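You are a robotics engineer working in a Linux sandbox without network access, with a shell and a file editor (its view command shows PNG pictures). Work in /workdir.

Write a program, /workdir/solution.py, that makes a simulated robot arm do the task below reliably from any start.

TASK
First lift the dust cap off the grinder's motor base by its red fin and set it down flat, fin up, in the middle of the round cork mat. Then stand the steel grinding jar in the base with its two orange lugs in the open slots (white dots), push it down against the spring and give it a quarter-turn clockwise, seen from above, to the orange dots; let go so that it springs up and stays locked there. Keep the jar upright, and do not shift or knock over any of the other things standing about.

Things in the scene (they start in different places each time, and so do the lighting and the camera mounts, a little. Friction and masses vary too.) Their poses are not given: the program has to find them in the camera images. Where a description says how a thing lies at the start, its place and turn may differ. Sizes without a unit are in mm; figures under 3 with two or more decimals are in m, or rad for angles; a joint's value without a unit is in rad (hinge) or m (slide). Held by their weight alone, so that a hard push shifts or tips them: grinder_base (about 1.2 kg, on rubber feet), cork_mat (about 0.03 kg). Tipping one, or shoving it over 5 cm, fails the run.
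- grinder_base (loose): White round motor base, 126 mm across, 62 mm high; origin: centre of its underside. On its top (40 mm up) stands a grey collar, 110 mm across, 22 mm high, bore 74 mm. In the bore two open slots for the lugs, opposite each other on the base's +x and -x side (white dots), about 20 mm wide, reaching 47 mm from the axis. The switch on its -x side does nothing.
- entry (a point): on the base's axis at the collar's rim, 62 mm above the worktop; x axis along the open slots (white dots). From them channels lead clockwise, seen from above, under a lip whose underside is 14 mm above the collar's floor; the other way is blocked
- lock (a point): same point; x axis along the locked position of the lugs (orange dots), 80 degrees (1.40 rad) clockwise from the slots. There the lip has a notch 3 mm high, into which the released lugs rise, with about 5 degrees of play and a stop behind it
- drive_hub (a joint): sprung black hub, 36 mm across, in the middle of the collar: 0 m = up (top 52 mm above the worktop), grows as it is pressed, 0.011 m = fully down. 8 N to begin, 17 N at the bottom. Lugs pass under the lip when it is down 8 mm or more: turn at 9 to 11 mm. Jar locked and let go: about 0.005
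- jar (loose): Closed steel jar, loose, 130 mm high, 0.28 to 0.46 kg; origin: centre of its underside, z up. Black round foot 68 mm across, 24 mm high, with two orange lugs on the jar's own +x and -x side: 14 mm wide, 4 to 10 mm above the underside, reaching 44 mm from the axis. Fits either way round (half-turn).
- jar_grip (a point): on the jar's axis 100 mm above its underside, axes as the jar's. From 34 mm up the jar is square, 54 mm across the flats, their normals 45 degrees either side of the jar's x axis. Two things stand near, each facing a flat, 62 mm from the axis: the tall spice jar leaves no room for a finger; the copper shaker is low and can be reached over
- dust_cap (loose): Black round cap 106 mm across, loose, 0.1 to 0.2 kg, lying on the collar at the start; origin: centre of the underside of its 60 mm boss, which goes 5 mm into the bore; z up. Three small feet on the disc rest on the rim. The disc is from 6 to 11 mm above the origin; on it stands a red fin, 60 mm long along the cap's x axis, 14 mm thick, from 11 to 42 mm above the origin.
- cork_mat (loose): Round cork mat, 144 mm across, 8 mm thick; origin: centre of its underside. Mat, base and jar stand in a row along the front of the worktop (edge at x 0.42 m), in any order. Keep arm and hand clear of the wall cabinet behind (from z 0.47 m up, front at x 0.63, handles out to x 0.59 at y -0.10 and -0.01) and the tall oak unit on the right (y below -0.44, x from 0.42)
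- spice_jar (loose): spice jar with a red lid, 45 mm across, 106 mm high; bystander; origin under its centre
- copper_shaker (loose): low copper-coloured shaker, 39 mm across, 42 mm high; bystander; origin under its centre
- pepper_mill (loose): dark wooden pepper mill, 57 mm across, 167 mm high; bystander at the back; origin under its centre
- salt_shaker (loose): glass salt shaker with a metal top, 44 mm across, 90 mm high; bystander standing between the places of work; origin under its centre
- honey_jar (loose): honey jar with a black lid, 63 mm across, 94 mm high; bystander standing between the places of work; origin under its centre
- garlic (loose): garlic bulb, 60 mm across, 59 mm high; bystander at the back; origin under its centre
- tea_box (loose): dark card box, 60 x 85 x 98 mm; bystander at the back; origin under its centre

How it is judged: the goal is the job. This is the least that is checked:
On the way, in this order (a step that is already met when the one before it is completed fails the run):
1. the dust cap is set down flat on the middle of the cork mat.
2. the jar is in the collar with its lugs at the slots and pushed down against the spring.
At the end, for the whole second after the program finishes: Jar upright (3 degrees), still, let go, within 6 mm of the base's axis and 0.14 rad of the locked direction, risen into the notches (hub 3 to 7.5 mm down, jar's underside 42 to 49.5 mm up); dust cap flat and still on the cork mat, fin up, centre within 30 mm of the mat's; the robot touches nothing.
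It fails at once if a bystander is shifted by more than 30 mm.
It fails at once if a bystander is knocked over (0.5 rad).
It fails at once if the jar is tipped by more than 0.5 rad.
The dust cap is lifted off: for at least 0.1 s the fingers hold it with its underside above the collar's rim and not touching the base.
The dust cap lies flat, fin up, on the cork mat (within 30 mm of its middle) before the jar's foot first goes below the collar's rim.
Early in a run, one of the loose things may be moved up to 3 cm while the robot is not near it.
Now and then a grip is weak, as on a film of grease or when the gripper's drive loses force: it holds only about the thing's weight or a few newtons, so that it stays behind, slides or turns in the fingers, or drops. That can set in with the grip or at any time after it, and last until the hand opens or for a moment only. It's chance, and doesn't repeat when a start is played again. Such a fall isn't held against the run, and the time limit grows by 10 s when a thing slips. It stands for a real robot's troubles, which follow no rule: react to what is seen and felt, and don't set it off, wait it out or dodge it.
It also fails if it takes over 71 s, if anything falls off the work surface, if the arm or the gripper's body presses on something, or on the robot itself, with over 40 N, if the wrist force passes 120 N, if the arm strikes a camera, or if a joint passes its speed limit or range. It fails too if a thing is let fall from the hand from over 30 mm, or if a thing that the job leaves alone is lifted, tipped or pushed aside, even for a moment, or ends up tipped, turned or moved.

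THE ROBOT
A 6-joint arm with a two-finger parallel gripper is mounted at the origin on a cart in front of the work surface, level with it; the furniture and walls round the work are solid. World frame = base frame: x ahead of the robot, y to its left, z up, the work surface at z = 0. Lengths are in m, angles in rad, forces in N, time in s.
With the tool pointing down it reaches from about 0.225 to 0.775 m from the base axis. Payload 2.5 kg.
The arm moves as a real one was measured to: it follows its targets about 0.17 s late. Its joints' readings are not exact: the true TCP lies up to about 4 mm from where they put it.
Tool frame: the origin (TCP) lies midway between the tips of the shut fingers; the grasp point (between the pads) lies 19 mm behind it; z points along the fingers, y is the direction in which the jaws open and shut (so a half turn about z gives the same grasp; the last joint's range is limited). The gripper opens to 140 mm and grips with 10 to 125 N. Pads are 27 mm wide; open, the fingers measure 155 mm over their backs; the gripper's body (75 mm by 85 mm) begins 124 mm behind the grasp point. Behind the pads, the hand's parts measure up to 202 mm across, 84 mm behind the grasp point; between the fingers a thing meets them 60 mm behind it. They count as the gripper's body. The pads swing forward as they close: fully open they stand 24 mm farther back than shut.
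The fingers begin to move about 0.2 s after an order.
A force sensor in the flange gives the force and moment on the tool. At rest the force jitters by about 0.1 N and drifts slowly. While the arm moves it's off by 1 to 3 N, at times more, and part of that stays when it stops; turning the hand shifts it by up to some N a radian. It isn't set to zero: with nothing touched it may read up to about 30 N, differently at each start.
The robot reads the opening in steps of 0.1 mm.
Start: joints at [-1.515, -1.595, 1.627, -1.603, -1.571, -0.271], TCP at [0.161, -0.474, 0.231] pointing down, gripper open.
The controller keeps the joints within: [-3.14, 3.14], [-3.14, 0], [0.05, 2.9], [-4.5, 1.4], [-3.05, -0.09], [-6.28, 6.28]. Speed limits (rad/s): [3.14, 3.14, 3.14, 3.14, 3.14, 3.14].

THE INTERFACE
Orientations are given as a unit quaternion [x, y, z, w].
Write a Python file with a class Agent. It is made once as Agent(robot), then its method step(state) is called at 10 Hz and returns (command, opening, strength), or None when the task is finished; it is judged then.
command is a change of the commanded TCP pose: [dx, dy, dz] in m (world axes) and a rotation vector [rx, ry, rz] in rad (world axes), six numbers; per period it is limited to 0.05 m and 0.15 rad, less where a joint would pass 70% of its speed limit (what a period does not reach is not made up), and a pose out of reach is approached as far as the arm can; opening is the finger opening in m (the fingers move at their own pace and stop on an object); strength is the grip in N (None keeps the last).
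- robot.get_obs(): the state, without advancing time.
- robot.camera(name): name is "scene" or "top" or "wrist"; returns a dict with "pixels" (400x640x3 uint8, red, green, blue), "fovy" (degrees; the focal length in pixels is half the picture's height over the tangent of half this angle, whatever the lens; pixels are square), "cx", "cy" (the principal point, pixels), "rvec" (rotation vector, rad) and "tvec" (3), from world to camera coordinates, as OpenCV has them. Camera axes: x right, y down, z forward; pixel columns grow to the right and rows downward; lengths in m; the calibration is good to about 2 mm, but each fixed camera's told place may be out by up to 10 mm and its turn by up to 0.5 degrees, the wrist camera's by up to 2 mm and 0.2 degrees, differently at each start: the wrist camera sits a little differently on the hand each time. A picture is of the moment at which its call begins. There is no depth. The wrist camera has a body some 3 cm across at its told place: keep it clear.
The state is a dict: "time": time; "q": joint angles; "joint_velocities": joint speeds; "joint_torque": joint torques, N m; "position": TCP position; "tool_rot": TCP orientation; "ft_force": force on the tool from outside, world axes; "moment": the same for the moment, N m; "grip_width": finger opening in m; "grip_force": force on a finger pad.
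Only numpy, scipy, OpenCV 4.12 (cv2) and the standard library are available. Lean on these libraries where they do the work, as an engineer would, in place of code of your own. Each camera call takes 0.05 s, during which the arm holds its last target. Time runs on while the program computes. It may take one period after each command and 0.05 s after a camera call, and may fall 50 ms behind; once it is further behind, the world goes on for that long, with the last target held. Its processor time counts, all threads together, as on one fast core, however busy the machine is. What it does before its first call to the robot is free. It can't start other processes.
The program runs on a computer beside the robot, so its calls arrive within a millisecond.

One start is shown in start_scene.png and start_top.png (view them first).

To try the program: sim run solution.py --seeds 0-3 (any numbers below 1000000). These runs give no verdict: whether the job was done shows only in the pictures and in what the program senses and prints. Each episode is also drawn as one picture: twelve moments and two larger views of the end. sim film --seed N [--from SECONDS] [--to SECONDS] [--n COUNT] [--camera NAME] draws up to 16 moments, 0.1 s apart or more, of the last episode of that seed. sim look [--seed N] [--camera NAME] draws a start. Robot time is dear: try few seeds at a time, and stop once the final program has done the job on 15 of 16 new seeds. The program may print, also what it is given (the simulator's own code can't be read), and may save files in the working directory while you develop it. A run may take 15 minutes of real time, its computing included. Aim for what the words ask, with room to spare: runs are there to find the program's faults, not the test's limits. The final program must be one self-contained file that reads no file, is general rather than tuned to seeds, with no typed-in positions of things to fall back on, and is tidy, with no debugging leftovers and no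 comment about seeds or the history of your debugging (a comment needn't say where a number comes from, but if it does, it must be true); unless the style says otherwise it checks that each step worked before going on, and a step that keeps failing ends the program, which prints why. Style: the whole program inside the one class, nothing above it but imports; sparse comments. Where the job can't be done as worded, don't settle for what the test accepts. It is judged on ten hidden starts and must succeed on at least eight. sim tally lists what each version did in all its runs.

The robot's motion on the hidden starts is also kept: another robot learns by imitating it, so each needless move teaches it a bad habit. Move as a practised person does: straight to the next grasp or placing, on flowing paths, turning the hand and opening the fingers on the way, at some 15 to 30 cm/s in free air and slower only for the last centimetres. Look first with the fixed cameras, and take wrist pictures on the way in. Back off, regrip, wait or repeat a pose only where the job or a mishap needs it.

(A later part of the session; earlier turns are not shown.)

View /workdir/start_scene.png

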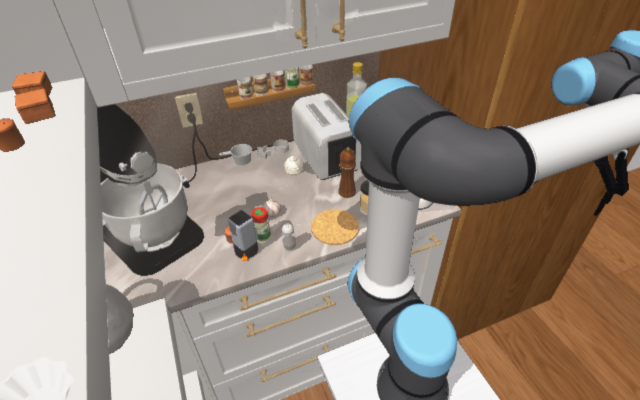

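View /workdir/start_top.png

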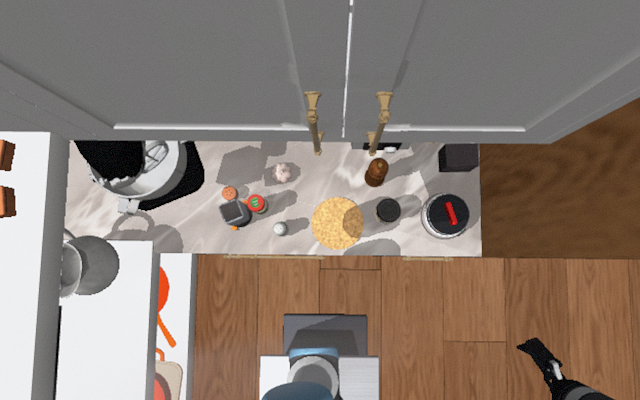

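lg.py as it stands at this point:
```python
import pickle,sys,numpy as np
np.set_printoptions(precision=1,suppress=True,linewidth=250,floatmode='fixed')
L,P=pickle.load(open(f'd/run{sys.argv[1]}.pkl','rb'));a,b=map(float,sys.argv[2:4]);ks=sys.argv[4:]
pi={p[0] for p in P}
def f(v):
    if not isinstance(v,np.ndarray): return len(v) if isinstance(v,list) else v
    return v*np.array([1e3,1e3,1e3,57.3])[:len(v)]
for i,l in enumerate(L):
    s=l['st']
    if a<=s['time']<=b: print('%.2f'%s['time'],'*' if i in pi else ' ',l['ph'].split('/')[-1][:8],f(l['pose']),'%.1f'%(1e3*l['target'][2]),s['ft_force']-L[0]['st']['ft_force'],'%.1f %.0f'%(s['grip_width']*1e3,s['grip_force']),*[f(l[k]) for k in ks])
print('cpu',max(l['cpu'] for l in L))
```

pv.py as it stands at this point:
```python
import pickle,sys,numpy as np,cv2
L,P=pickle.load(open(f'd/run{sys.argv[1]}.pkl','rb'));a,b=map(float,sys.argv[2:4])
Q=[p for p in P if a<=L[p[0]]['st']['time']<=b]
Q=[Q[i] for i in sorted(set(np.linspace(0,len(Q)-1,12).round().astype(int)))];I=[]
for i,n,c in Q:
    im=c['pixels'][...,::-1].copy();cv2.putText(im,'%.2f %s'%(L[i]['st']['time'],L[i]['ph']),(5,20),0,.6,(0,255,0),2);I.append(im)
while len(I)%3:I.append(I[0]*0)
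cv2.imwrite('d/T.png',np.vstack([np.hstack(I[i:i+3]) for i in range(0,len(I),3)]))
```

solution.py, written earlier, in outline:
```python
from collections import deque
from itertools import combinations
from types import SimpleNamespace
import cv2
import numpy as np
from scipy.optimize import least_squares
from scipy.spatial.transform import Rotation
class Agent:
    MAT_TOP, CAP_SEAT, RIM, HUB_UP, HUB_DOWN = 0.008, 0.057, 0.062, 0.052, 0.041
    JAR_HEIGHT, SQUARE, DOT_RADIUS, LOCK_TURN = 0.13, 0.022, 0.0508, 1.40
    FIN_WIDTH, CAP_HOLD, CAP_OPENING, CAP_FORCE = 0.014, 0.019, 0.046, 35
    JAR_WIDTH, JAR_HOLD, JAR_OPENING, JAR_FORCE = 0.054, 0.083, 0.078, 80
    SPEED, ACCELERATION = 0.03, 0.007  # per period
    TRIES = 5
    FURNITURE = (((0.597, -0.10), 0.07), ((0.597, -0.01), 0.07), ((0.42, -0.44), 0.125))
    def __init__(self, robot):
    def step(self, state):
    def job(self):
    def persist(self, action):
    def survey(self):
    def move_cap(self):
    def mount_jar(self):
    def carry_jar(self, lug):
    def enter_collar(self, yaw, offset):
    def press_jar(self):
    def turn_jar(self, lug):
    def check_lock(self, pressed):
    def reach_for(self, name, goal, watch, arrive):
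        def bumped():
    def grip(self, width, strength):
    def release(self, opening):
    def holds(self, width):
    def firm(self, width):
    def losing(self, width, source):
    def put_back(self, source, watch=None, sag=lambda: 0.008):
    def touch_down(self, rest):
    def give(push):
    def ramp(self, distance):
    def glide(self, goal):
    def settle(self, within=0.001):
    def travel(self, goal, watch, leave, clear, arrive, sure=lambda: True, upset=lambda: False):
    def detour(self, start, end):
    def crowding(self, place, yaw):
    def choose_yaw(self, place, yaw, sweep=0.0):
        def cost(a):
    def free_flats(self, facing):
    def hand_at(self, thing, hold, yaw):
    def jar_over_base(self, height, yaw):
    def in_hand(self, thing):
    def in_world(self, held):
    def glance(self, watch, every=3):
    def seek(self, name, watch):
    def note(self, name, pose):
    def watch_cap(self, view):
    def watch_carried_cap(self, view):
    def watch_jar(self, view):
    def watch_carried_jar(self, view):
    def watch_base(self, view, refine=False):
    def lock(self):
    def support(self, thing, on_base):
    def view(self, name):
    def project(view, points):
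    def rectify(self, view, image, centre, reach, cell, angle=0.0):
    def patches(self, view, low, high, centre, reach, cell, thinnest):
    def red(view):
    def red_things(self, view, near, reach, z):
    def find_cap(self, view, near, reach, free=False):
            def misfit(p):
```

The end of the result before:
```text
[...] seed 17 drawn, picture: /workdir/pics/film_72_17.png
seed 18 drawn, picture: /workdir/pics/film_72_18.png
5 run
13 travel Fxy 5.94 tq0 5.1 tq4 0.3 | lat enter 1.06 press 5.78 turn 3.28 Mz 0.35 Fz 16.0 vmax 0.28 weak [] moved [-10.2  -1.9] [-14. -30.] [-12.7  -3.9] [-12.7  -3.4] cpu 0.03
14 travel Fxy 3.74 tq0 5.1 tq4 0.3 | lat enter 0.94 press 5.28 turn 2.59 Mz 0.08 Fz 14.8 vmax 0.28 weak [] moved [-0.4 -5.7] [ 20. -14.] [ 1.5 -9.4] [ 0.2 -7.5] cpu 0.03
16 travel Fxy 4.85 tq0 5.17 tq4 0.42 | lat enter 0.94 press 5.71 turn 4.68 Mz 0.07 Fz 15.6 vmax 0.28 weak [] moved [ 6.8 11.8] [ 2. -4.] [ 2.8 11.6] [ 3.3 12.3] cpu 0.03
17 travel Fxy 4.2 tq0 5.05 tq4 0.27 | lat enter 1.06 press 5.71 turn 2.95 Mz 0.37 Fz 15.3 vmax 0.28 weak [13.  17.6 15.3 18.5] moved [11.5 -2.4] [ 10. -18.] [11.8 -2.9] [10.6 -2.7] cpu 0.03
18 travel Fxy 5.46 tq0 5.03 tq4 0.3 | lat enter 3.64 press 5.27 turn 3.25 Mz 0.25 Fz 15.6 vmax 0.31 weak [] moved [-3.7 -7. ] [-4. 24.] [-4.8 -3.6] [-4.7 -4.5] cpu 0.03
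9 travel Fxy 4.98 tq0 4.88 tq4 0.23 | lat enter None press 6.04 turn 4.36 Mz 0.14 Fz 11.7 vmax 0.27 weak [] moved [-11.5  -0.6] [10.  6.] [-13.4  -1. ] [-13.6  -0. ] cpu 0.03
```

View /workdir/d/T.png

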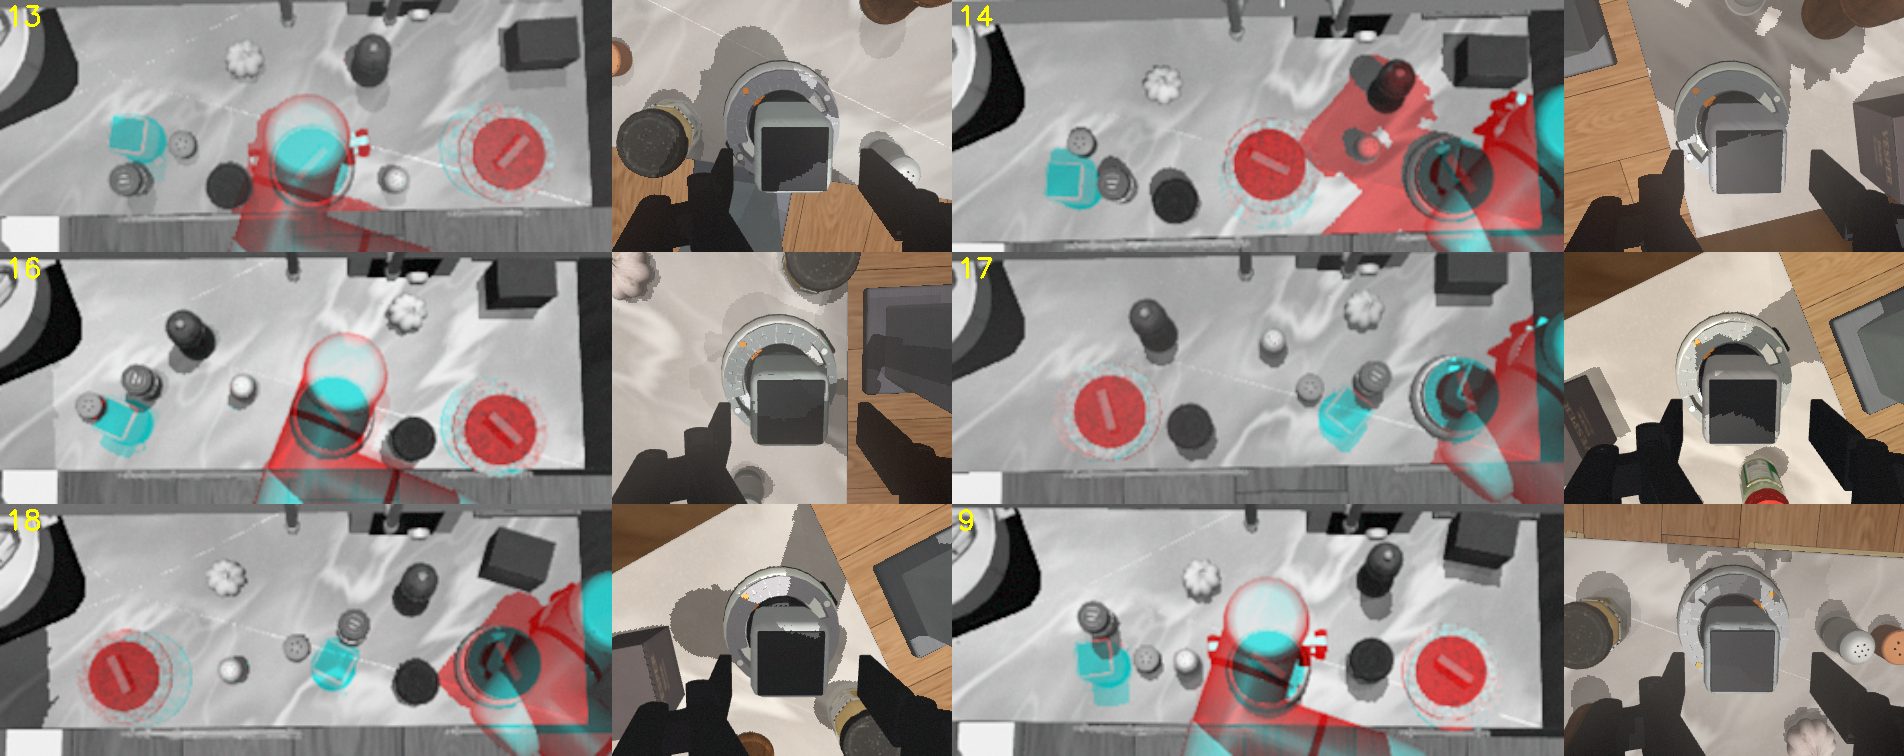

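```bash
cd /workdir; python3 lg.py 14 13.2 18.3 slid cap| awk 'NR<16||NR%3==0'; python3 lg.py 14 25 37 held jar | grep '\*'; python3 pv.py 14 4 19; cp d/T.png d/S.png; cat > t4.py <<'E'
import pickle,numpy as np,cv2,sys
from solution import Agent
class R:
    def camera(s,n): return s.c
r=R();A=Agent(r);I=[]
L,P=pickle.load(open('d/run14.pkl','rb'))
for i,n,c in [P[-12],P[-6],P[-5],P[-4]]:
    r.c=c;v=A.view(n);l=L[i];A.pose=l['pose'];j=A.fit_jar(v,A.in_world(l['held'])+[0,0,.005*(len(I)==3),0],True);print(l['ph'],j)
    im=cv2.resize(c['pixels'][200:320,300:420],None,fx=8,fy=8,interpolation=cv2.INTER_NEAREST)
    q=A.project(v,A.turned([[.022,.022,.13],[.022,-.022,.13],[-.022,-.022,.13],[-.022,.022,.13]],j[3])+j[:3])
    cv2.polylines(im,[np.int32((q-[300,200]+.5)*8)],True,(255,0,0));I.append(im)
cv2.imwrite('d/T.png',np.vstack([np.hstack(I[:2]),np.hstack(I[2:])])[...,::-1])
E
python3 t4.py
```

View /workdir/d/T.png

View /workdir/d/S.png

```text
13.20   travel [ 472.5 -117.3   35.5   63.3] 19.0 [0.5 1.5 0.0] 46.0 0 True [ 472.4 -117.2    0.0   63.3]
13.30   settle [ 472.3 -117.2   26.8   63.3] 19.0 [ 0.6  0.3 -0.1] 46.0 0 True [ 472.4 -117.2    0.0   63.3]
13.40   grip [ 472.3 -117.2   21.9   63.3] 19.0 [-0.1  0.3 -0.4] 46.0 0 True [ 472.4 -117.2    0.0   63.3]
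13.50   grip [ 472.3 -117.2   19.9   63.3] 19.0 [ 0.1  0.4 -0.2] 46.0 0 True [ 472.4 -117.2    0.0   63.3]
13.60   grip [ 472.3 -117.2   19.3   63.3] 19.0 [0.0 0.3 0.0] 46.0 0 True [ 472.4 -117.2    0.0   63.3]
13.70   grip [ 472.4 -117.2   19.1   63.3] 19.0 [0.3 0.3 0.0] 23.7 0 True [ 472.4 -117.2    0.0   63.3]
13.80 * travel [ 472.5 -117.3   19.1   63.3] 22.2 [0.0 0.1 1.2] 12.5 37 False [ 472.4 -117.2    0.0   63.3]
13.95   travel [ 472.4 -117.2   19.3   63.3] 31.9 [ 0.2  0.6 -2.0] 12.5 37 False [ 472.4 -117.2    0.0   63.3]
14.05   travel [ 472.1 -117.1   21.4   63.3] 48.1 [ 1.0  1.1 -3.3] 12.5 37 False [ 472.4 -117.2    0.0   63.3]
14.15 * travel [ 472.1 -117.0   28.2   63.3] 70.7 [ 1.0  0.8 -3.3] 12.5 37 False [ 472.4 -117.2    0.0   63.3]
14.30   travel [ 472.3 -117.2   44.6   63.3] 98.4 [ 1.6  0.5 -4.4] 12.5 37 False [ 472.4 -117.2    0.0   63.3]
14.40   travel [ 472.3 -117.2   60.9   63.3] 121.0 [ 1.1  0.8 -4.5] 12.5 37 False [ 472.4 -117.2    0.0   63.3]
14.50 * put_back [ 472.8 -117.4   83.8   63.3] 121.0 [-0.4  1.6 -2.7] 12.5 37 True [ 472.4 -117.2    0.0   63.3]
14.65   settle [ 473.1 -117.6  112.3   63.3] 121.0 [ 0.5 -0.3 -0.1] 12.5 37 True [ 472.4 -117.2    0.0   63.3]
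14.75   glide [ 472.7 -117.3  118.3   63.3] 119.5 [ 0.6  0.2 -1.8] 12.5 37 True [ 472.4 -117.2    0.0   63.3]
15.05   glide [ 472.3 -117.2  116.4   63.3] 97.2 [ 0.3 -0.3 -0.9] 12.5 37 True [ 472.4 -117.2    0.0   63.3]
15.35   glide [ 472.5 -117.3   90.8   63.3] 58.8 [ 0.4  0.5 -1.9] 12.5 37 True [ 472.4 -117.2    0.0   63.3]
15.65   glide [ 472.3 -117.2   54.9   63.3] 36.5 [ 0.7  1.0 -2.5] 12.5 37 True [ 472.4 -117.2    0.0   63.3]
15.95   touch_do [ 472.2 -117.1   36.5   63.3] 31.0 [-0.1  1.2 -2.3] 12.5 37 True [ 472.4 -117.2    0.0   63.3]
16.25   touch_do [ 472.2 -117.1   30.8   63.3] 28.6 [ 0.4  0.4 -1.3] 12.5 37 True [ 472.4 -117.2    0.0   63.3]
16.55   touch_do [ 472.3 -117.1   28.1   63.3] 26.2 [ 0.9  0.7 -1.7] 12.5 37 True [ 472.4 -117.2    0.0   63.3]
16.85   touch_do [ 472.3 -117.1   25.7   63.3] 23.8 [ 0.6  0.2 -1.2] 12.5 37 True [ 472.4 -117.2    0.0   63.3]
17.15   touch_do [ 472.2 -117.1   23.3   63.3] 21.4 [ 0.9  0.6 -1.3] 12.5 37 True [ 472.4 -117.2    0.0   63.3]
17.45   touch_do [ 472.3 -117.1   20.9   63.3] 19.0 [ 1.0  0.5 -1.0] 12.5 37 True [ 472.4 -117.2    0.0   63.3]
17.75   touch_do [ 472.4 -117.2   18.9   63.3] 18.9 [-4.3  3.9 12.7] 12.5 39 True [ 472.4 -117.2    0.0   63.3]
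18.05   release [ 472.5 -117.3   19.0   63.3] 18.9 [-1.5  1.5  5.4] 12.5 38 True [ 472.6 -117.3    0.0   63.3]
cpu 0.028090322000000056
25.25 * travel [496.8 242.4 109.7  86.1] 85.0 [ 0.7  1.7 -0.9] 78.0 0 None [496.8 242.1   0.0  -4.0]
26.00 * travel [497.0 242.2  83.4  86.1] 86.2 [0.6 1.2 4.5] 52.4 81 [ -0.1  -0.0 -83.4 -90.2] [497.0 242.1   0.0  -4.1]
26.35 * travel [496.3 242.1  91.9  86.1] 134.3 [ 1.0  1.0 -5.5] 52.4 81 [ -0.1  -0.2 -83.4 -90.1] [497.0 242.1   0.0  -4.1]
26.70 * travel [497.0 242.3 147.1  86.1] 200.3 [ 0.7  0.5 -5.1] 52.4 81 [ -0.2  -0.2 -83.6 -90.1] [497.0 242.1   0.0  -4.1]
27.05 * travel [496.9 232.3 202.4  87.4] 213.1 [ 1.4  1.6 -3.8] 52.4 81 [ -0.1  -0.1 -83.2 -90.2] [497.0 242.1   0.0  -4.1]
27.40 * travel [497.1 173.5 212.6  94.9] 213.1 [ 1.5  1.5 -4.9] 52.4 81 [ -0.0  -0.1 -82.9 -89.9] [497.0 242.1   0.0  -4.1]
27.75 * travel [497.2  88.0 212.8 105.9] 213.1 [-0.8  2.4 -2.3] 52.4 81 [ -0.0  -0.1 -83.2 -90.0] [497.0 242.1   0.0  -4.1]
28.10 * travel [497.2   1.5 212.8 117.0] 213.1 [ 0.1  0.5 -3.6] 52.4 81 [ -0.1  -0.0 -83.1 -90.0] [497.0 242.1   0.0  -4.1]
28.45 * travel [497.2 -85.1 212.8 128.1] 213.1 [ 0.4  1.7 -4.6] 52.4 81 [ -0.1  -0.0 -83.5 -90.0] [497.0 242.1   0.0  -4.1]
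28.80 * travel [ 497.1 -171.8  212.9  139.3] 213.1 [-0.5  1.1 -3.3] 52.4 81 [ -0.1  -0.0 -83.3 -89.9] [497.0 242.1   0.0  -4.1]
29.15 * travel [ 496.9 -254.7  212.7  149.9] 203.3 [-0.1  0.4 -3.3] 52.4 81 [ -0.0  -0.0 -82.9 -90.1] [497.0 242.1   0.0  -4.1]
29.50 * travel [ 496.6 -296.1  196.0  155.1] 161.8 [-0.3  0.5 -2.1] 52.4 81 [  0.0   0.0 -83.1 -90.1] [497.0 242.1   0.0  -4.1]
29.85 * enter_co [ 498.2 -299.2  159.4  155.6] 149.4 [-0.4  0.7 -3.7] 52.4 81 [ -0.1  -0.0 -82.9 -90.1] [497.0 242.1   0.0  -4.1]
30.10 * enter_co [ 499.4 -299.0  150.5  155.6] 144.2 [-0.7  1.2 -4.0] 52.4 81 [  0.0   0.0 -82.7 -90.1] [497.0 242.1   0.0  -4.1]
30.35 * enter_co [ 499.7 -299.0  145.1  155.6] 139.4 [-0.1  1.7 -4.3] 52.4 81 [ -0.0  -0.0 -82.9 -90.1] [497.0 242.1   0.0  -4.1]
30.60 * enter_co [ 499.7 -299.1  140.1  155.6] 134.3 [ 0.2  0.9 -3.3] 52.4 81 [  0.0   0.0 -82.8 -90.2] [497.0 242.1   0.0  -4.1]
30.95 * press_ja [ 500.0 -299.2  133.7  155.6] 128.3 [-1.2  2.6  6.3] 52.4 82 [  0.1  -0.0 -82.7 -90.1] [497.0 242.1   0.0  -4.1]
31.30 * press_ja [ 500.1 -299.3  128.1  155.6] 125.1 [-2.4  3.4  9.6] 52.4 82 [  0.1  -0.0 -82.7 -90.0] [497.0 242.1   0.0  -4.1]
31.65 * press_ja [ 500.1 -299.3  125.6  155.6] 123.3 [-2.9  4.4 12.6] 52.4 82 [  0.1  -0.1 -82.7 -90.1] [497.0 242.1   0.0  -4.1]
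34.10 * release [ 500.4 -299.9  125.6   75.7] 124.5 [-0.8  0.5 12.8] 52.4 82 [  0.1  -0.1 -82.7 -90.1] [ 500.5 -299.8   42.9  -14.4]
34.55 *  [ 499.9 -299.2  124.5   75.4] 126.1 [1.1 0.9 0.4] 78.0 0 [  0.1  -0.1 -82.7 -90.1] [ 500.5 -299.8   42.9  -14.4]
35.65 *  [ 500.0 -299.3  187.5   75.4] 189.5 [ 1.2  0.4 -0.1] 78.0 0 [  0.1  -0.1 -82.7 -90.1] [ 500.5 -299.8   42.9  -14.4]
mount_jar/carry_jar/enter_collar [ 0.49830673 -0.29917923  0.07675461  1.14280101]
mount_jar/press_jar [ 0.50005154 -0.29923284  0.04319566  1.14393972]
mount_jar/release [ 0.50034172 -0.29976315  0.04287621 -0.25012166]
 [ 0.49777805 -0.30075599  0.04687386 -0.23579728]
```

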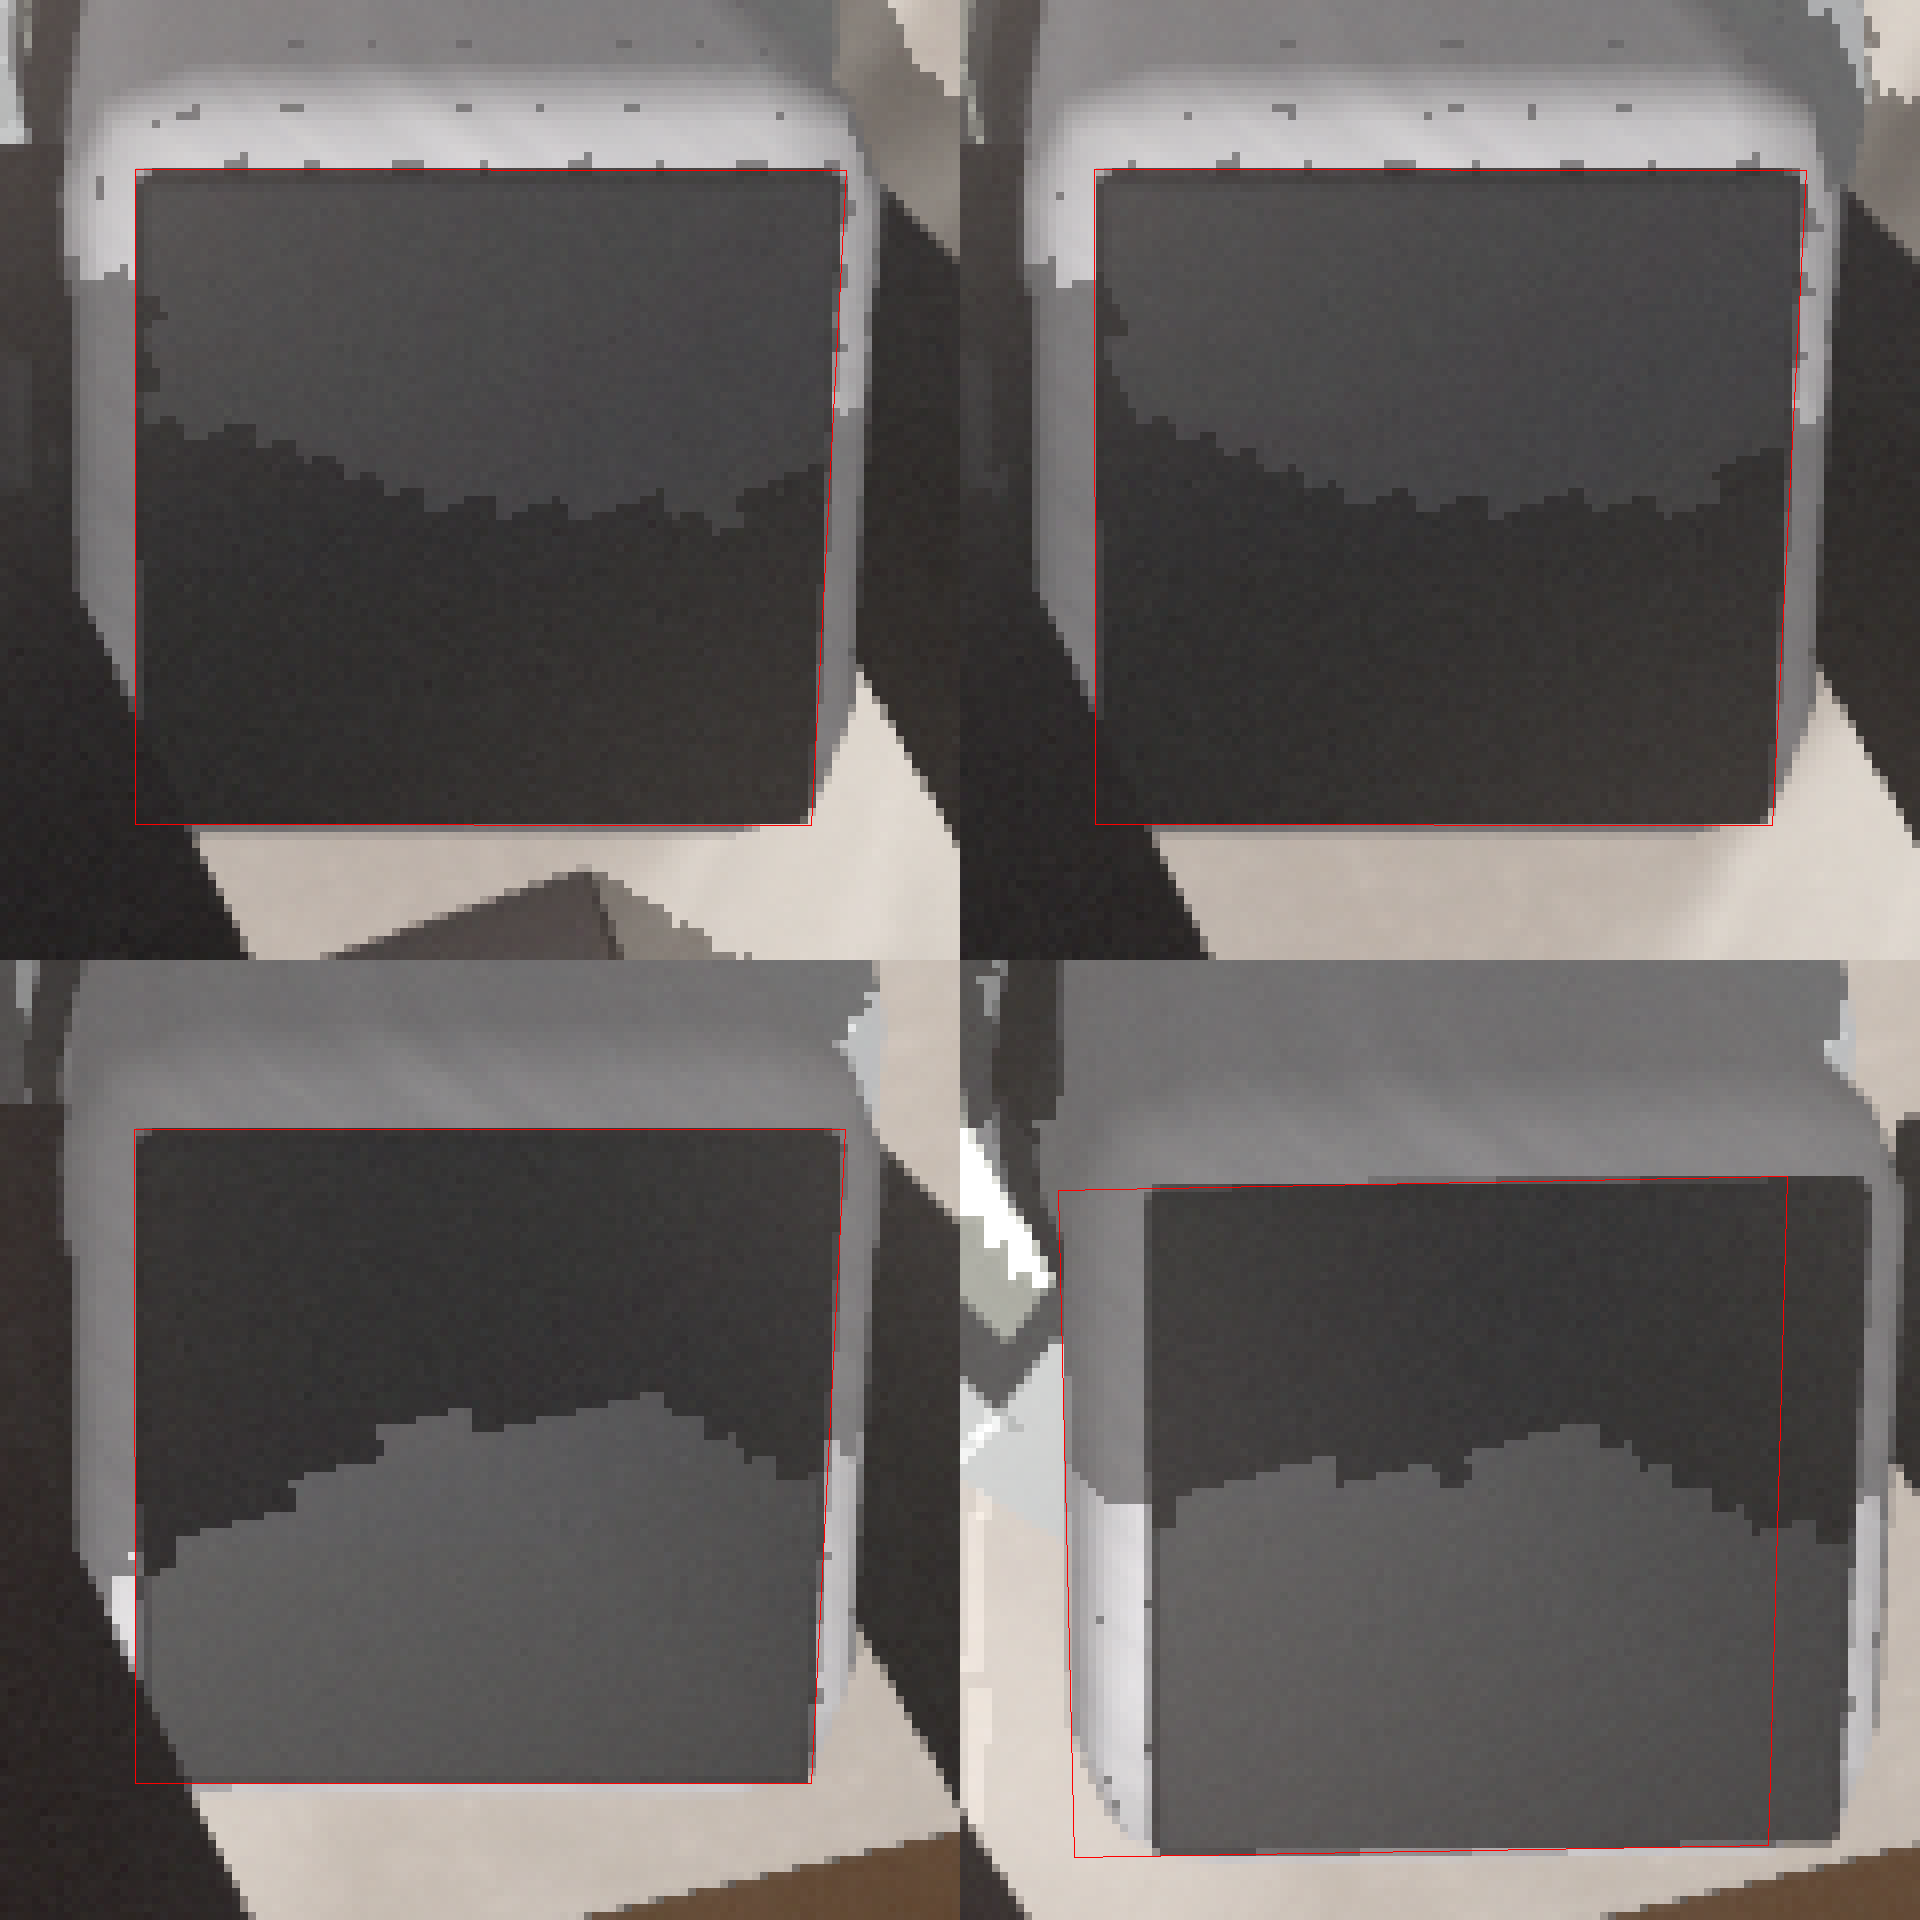

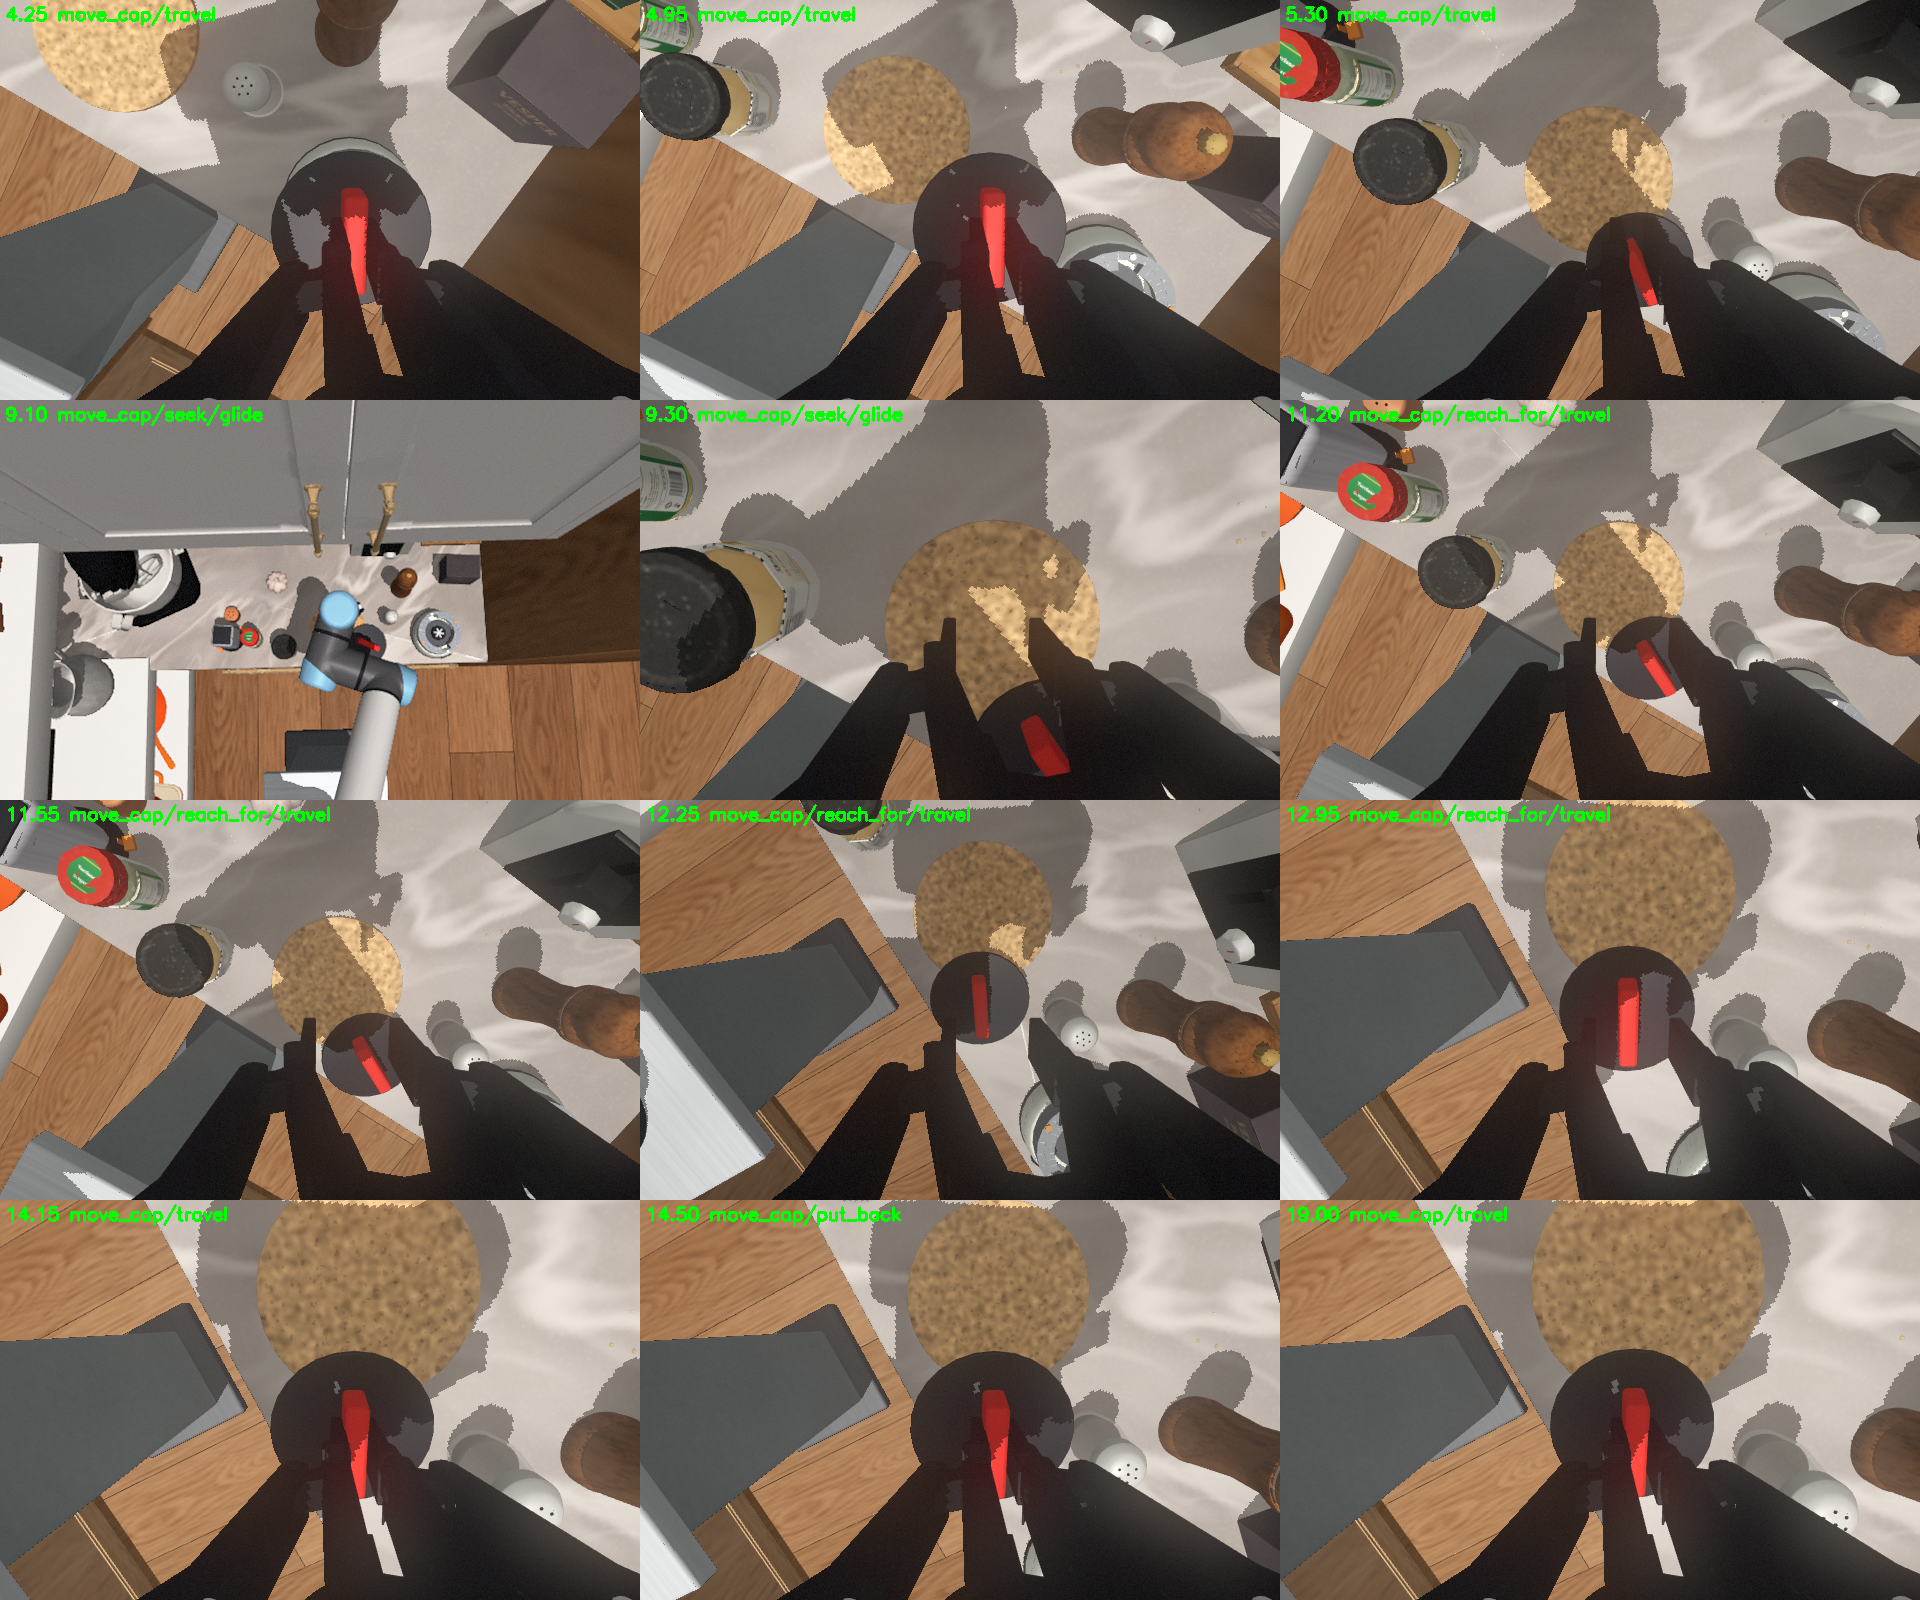

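```bash
cd /workdir; cat > t5.py <<'E'
import pickle,numpy as np,cv2,sys
from solution import Agent
np.set_printoptions(precision=1,suppress=True,linewidth=250)
class R:
    def camera(s,n): return s.c
r=R();A=Agent(r)
for sd in sys.argv[1:]:
    L,P=pickle.load(open(f'd/run{sd}.pkl','rb'));W=[p for p in P if p[1]=='wrist'];out=[]
    for i,n,c in [W[-4],W[-3],W[-2],W[-1]]:
        r.c=c;v=A.view(n);l=L[-1];j=A.search_jar(v,np.r_[l['base'],.047],.02);j=A.fit_jar(v,j,True) if j is not None else None
        out.append(None if j is None else np.r_[(j[:3]-np.r_[l['base'],0])*1e3,57.3*A.wrap(j[3]+np.pi/4-l['locks'][-1],np.pi/2)])
    print(sd,*out)
E
python3 t5.py 14 13 16 17 18 100 101 102 103 104 105 1 3 4 8 9 11
python3 - <<'E'
import pickle,numpy as np
np.set_printoptions(linewidth=250)
for sd,t in((14,14.5),(103,6),(100,7.5)):
    L,P=pickle.load(open(f'/workdir/d/run{sd}.pkl','rb'))
    c=[c for i,n,c in P if n=='wrist' and i<len(L) and L[i]['st']['time']>=t-.01][0];im=c['pixels'].astype(int);d=im[...,0]-im[...,1:].max(2)
    print(d[176:200:2,355],d[255,330:380:2],d[284:310:2,359])
E
```

```text
14 [ 0.5 -0.6 42.9  0.4] [ 2.7 -2.8 46.3  0.7] [ 2.6 -2.8 46.5  0.7] [ 2.6 -2.4 46.7  0.7]
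13 [ 0.  -1.2 42.   0.3] [ 0.1 -1.5 48.   0. ] [ 0.1 -1.5 48.   0. ] [-0.1 -1.4 47.1  0.2]
16 [ 1.  -1.1 44.2  0.4] [ 1.3 -1.5 49.4  0.1] [ 1.3 -1.4 49.3  0.1] [ 1.3 -1.  49.8 -0.1]
17 None [ 0.9 -2.1 49.   0.1] [ 0.9 -2.  49.   0. ] [ 1.  -1.5 48.3  0.1]
18 [ 1.7 -1.8 43.1  0.3] [ 2.1 -3.1 49.3  0.1] [ 2.1 -3.1 49.2  0.1] [ 2.3 -2.7 48.8  0.1]
100 None [ 0.9 -0.7 48.6 -0. ] [ 0.8 -0.7 48.5  0. ] [ 0.6 -0.5 48.9 -0.1]
101 None [ 1.1 -0.9 48.2  0.1] [ 1.1 -0.9 48.1  0.1] [ 1.2 -0.4 48.2  0.2]
102 None [ 0.2 -1.4 45.9 -0. ] [ 0.2 -1.4 45.9  0. ] [ 0.4 -1.2 46.3 -0.1]
103 None [ 1.2 -0.7 47.4  0. ] [ 1.2 -0.7 47.5  0. ] [ 0.7 -0.3 46.8  0.1]
104 [ 1.6 -0.3 43.3  0.4] [ 1.4 -1.6 48.7  0.2] [ 1.5 -1.6 48.8  0.1] [ 1.5 -1.2 48.9 -0. ]
105 None [ 0.8  0.5 47.9  0.4] [ 0.9  0.5 47.8  0.4] [ 0.7  0.9 47.6  0.3]
1 [ 0.7 -1.2 42.8  0.4] [-0.1 -1.  48.1  0.3] [-0.  -1.  48.1  0.3] [ 0.3 -0.8 48.3  0.3]
3 None [-0.7  1.4 48.4  0.3] [-0.7  1.4 48.5  0.2] [-0.6  1.9 47.9  0.1]
4 None [ 1.6 -0.4 46.2  0. ] [ 1.6 -0.4 46.2  0. ] [ 1.7  0.1 46.6 -0. ]
8 None [-0.1 -2.  48.3  0. ] [-0.1 -2.  48.3  0. ] [ 0.1 -1.3 47.1 -0. ]
9 None [ 0.3 -1.  48.2 -0.3] [ 0.2 -1.  48.2 -0.3] [-0.1 -0.7 48.9 -0.4]
11 None [ 0.3 -0.7 47.1  0.5] [ 0.3 -0.7 47.1  0.5] [ 0.6 -0.1 46.6  0.5]
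[  8   9   9   7   7   8   7  94  98  95  96 101] [ 20  23  20  21  23  22  20  22  25  22  29 116 121 179 177 179 179 173 161  27  26  25  27  23  25] [180 178 180 176 177 177 178 165  13  18  19  20  18]
[  0   0   1  -2   3   3  49  47  52  52 123 139] [ 7  2  6  1  5  2  3  3  7  9  6 94 94 92 95 94 92 89 82 11  6  3  3 15  6] [ 93 152 156 157 140   3   2   4   4   1   6   3   0]
[ 4  2  1  4  0  1 58 54 59 56 76 75] [  7   7   5   6   5   7   5  10   8   8  84  86  86  87 150 150 142 125   9   8  10  13   7   7   7] [145 146 144 147 141   5   4   4   4   2   8  10   9]
```

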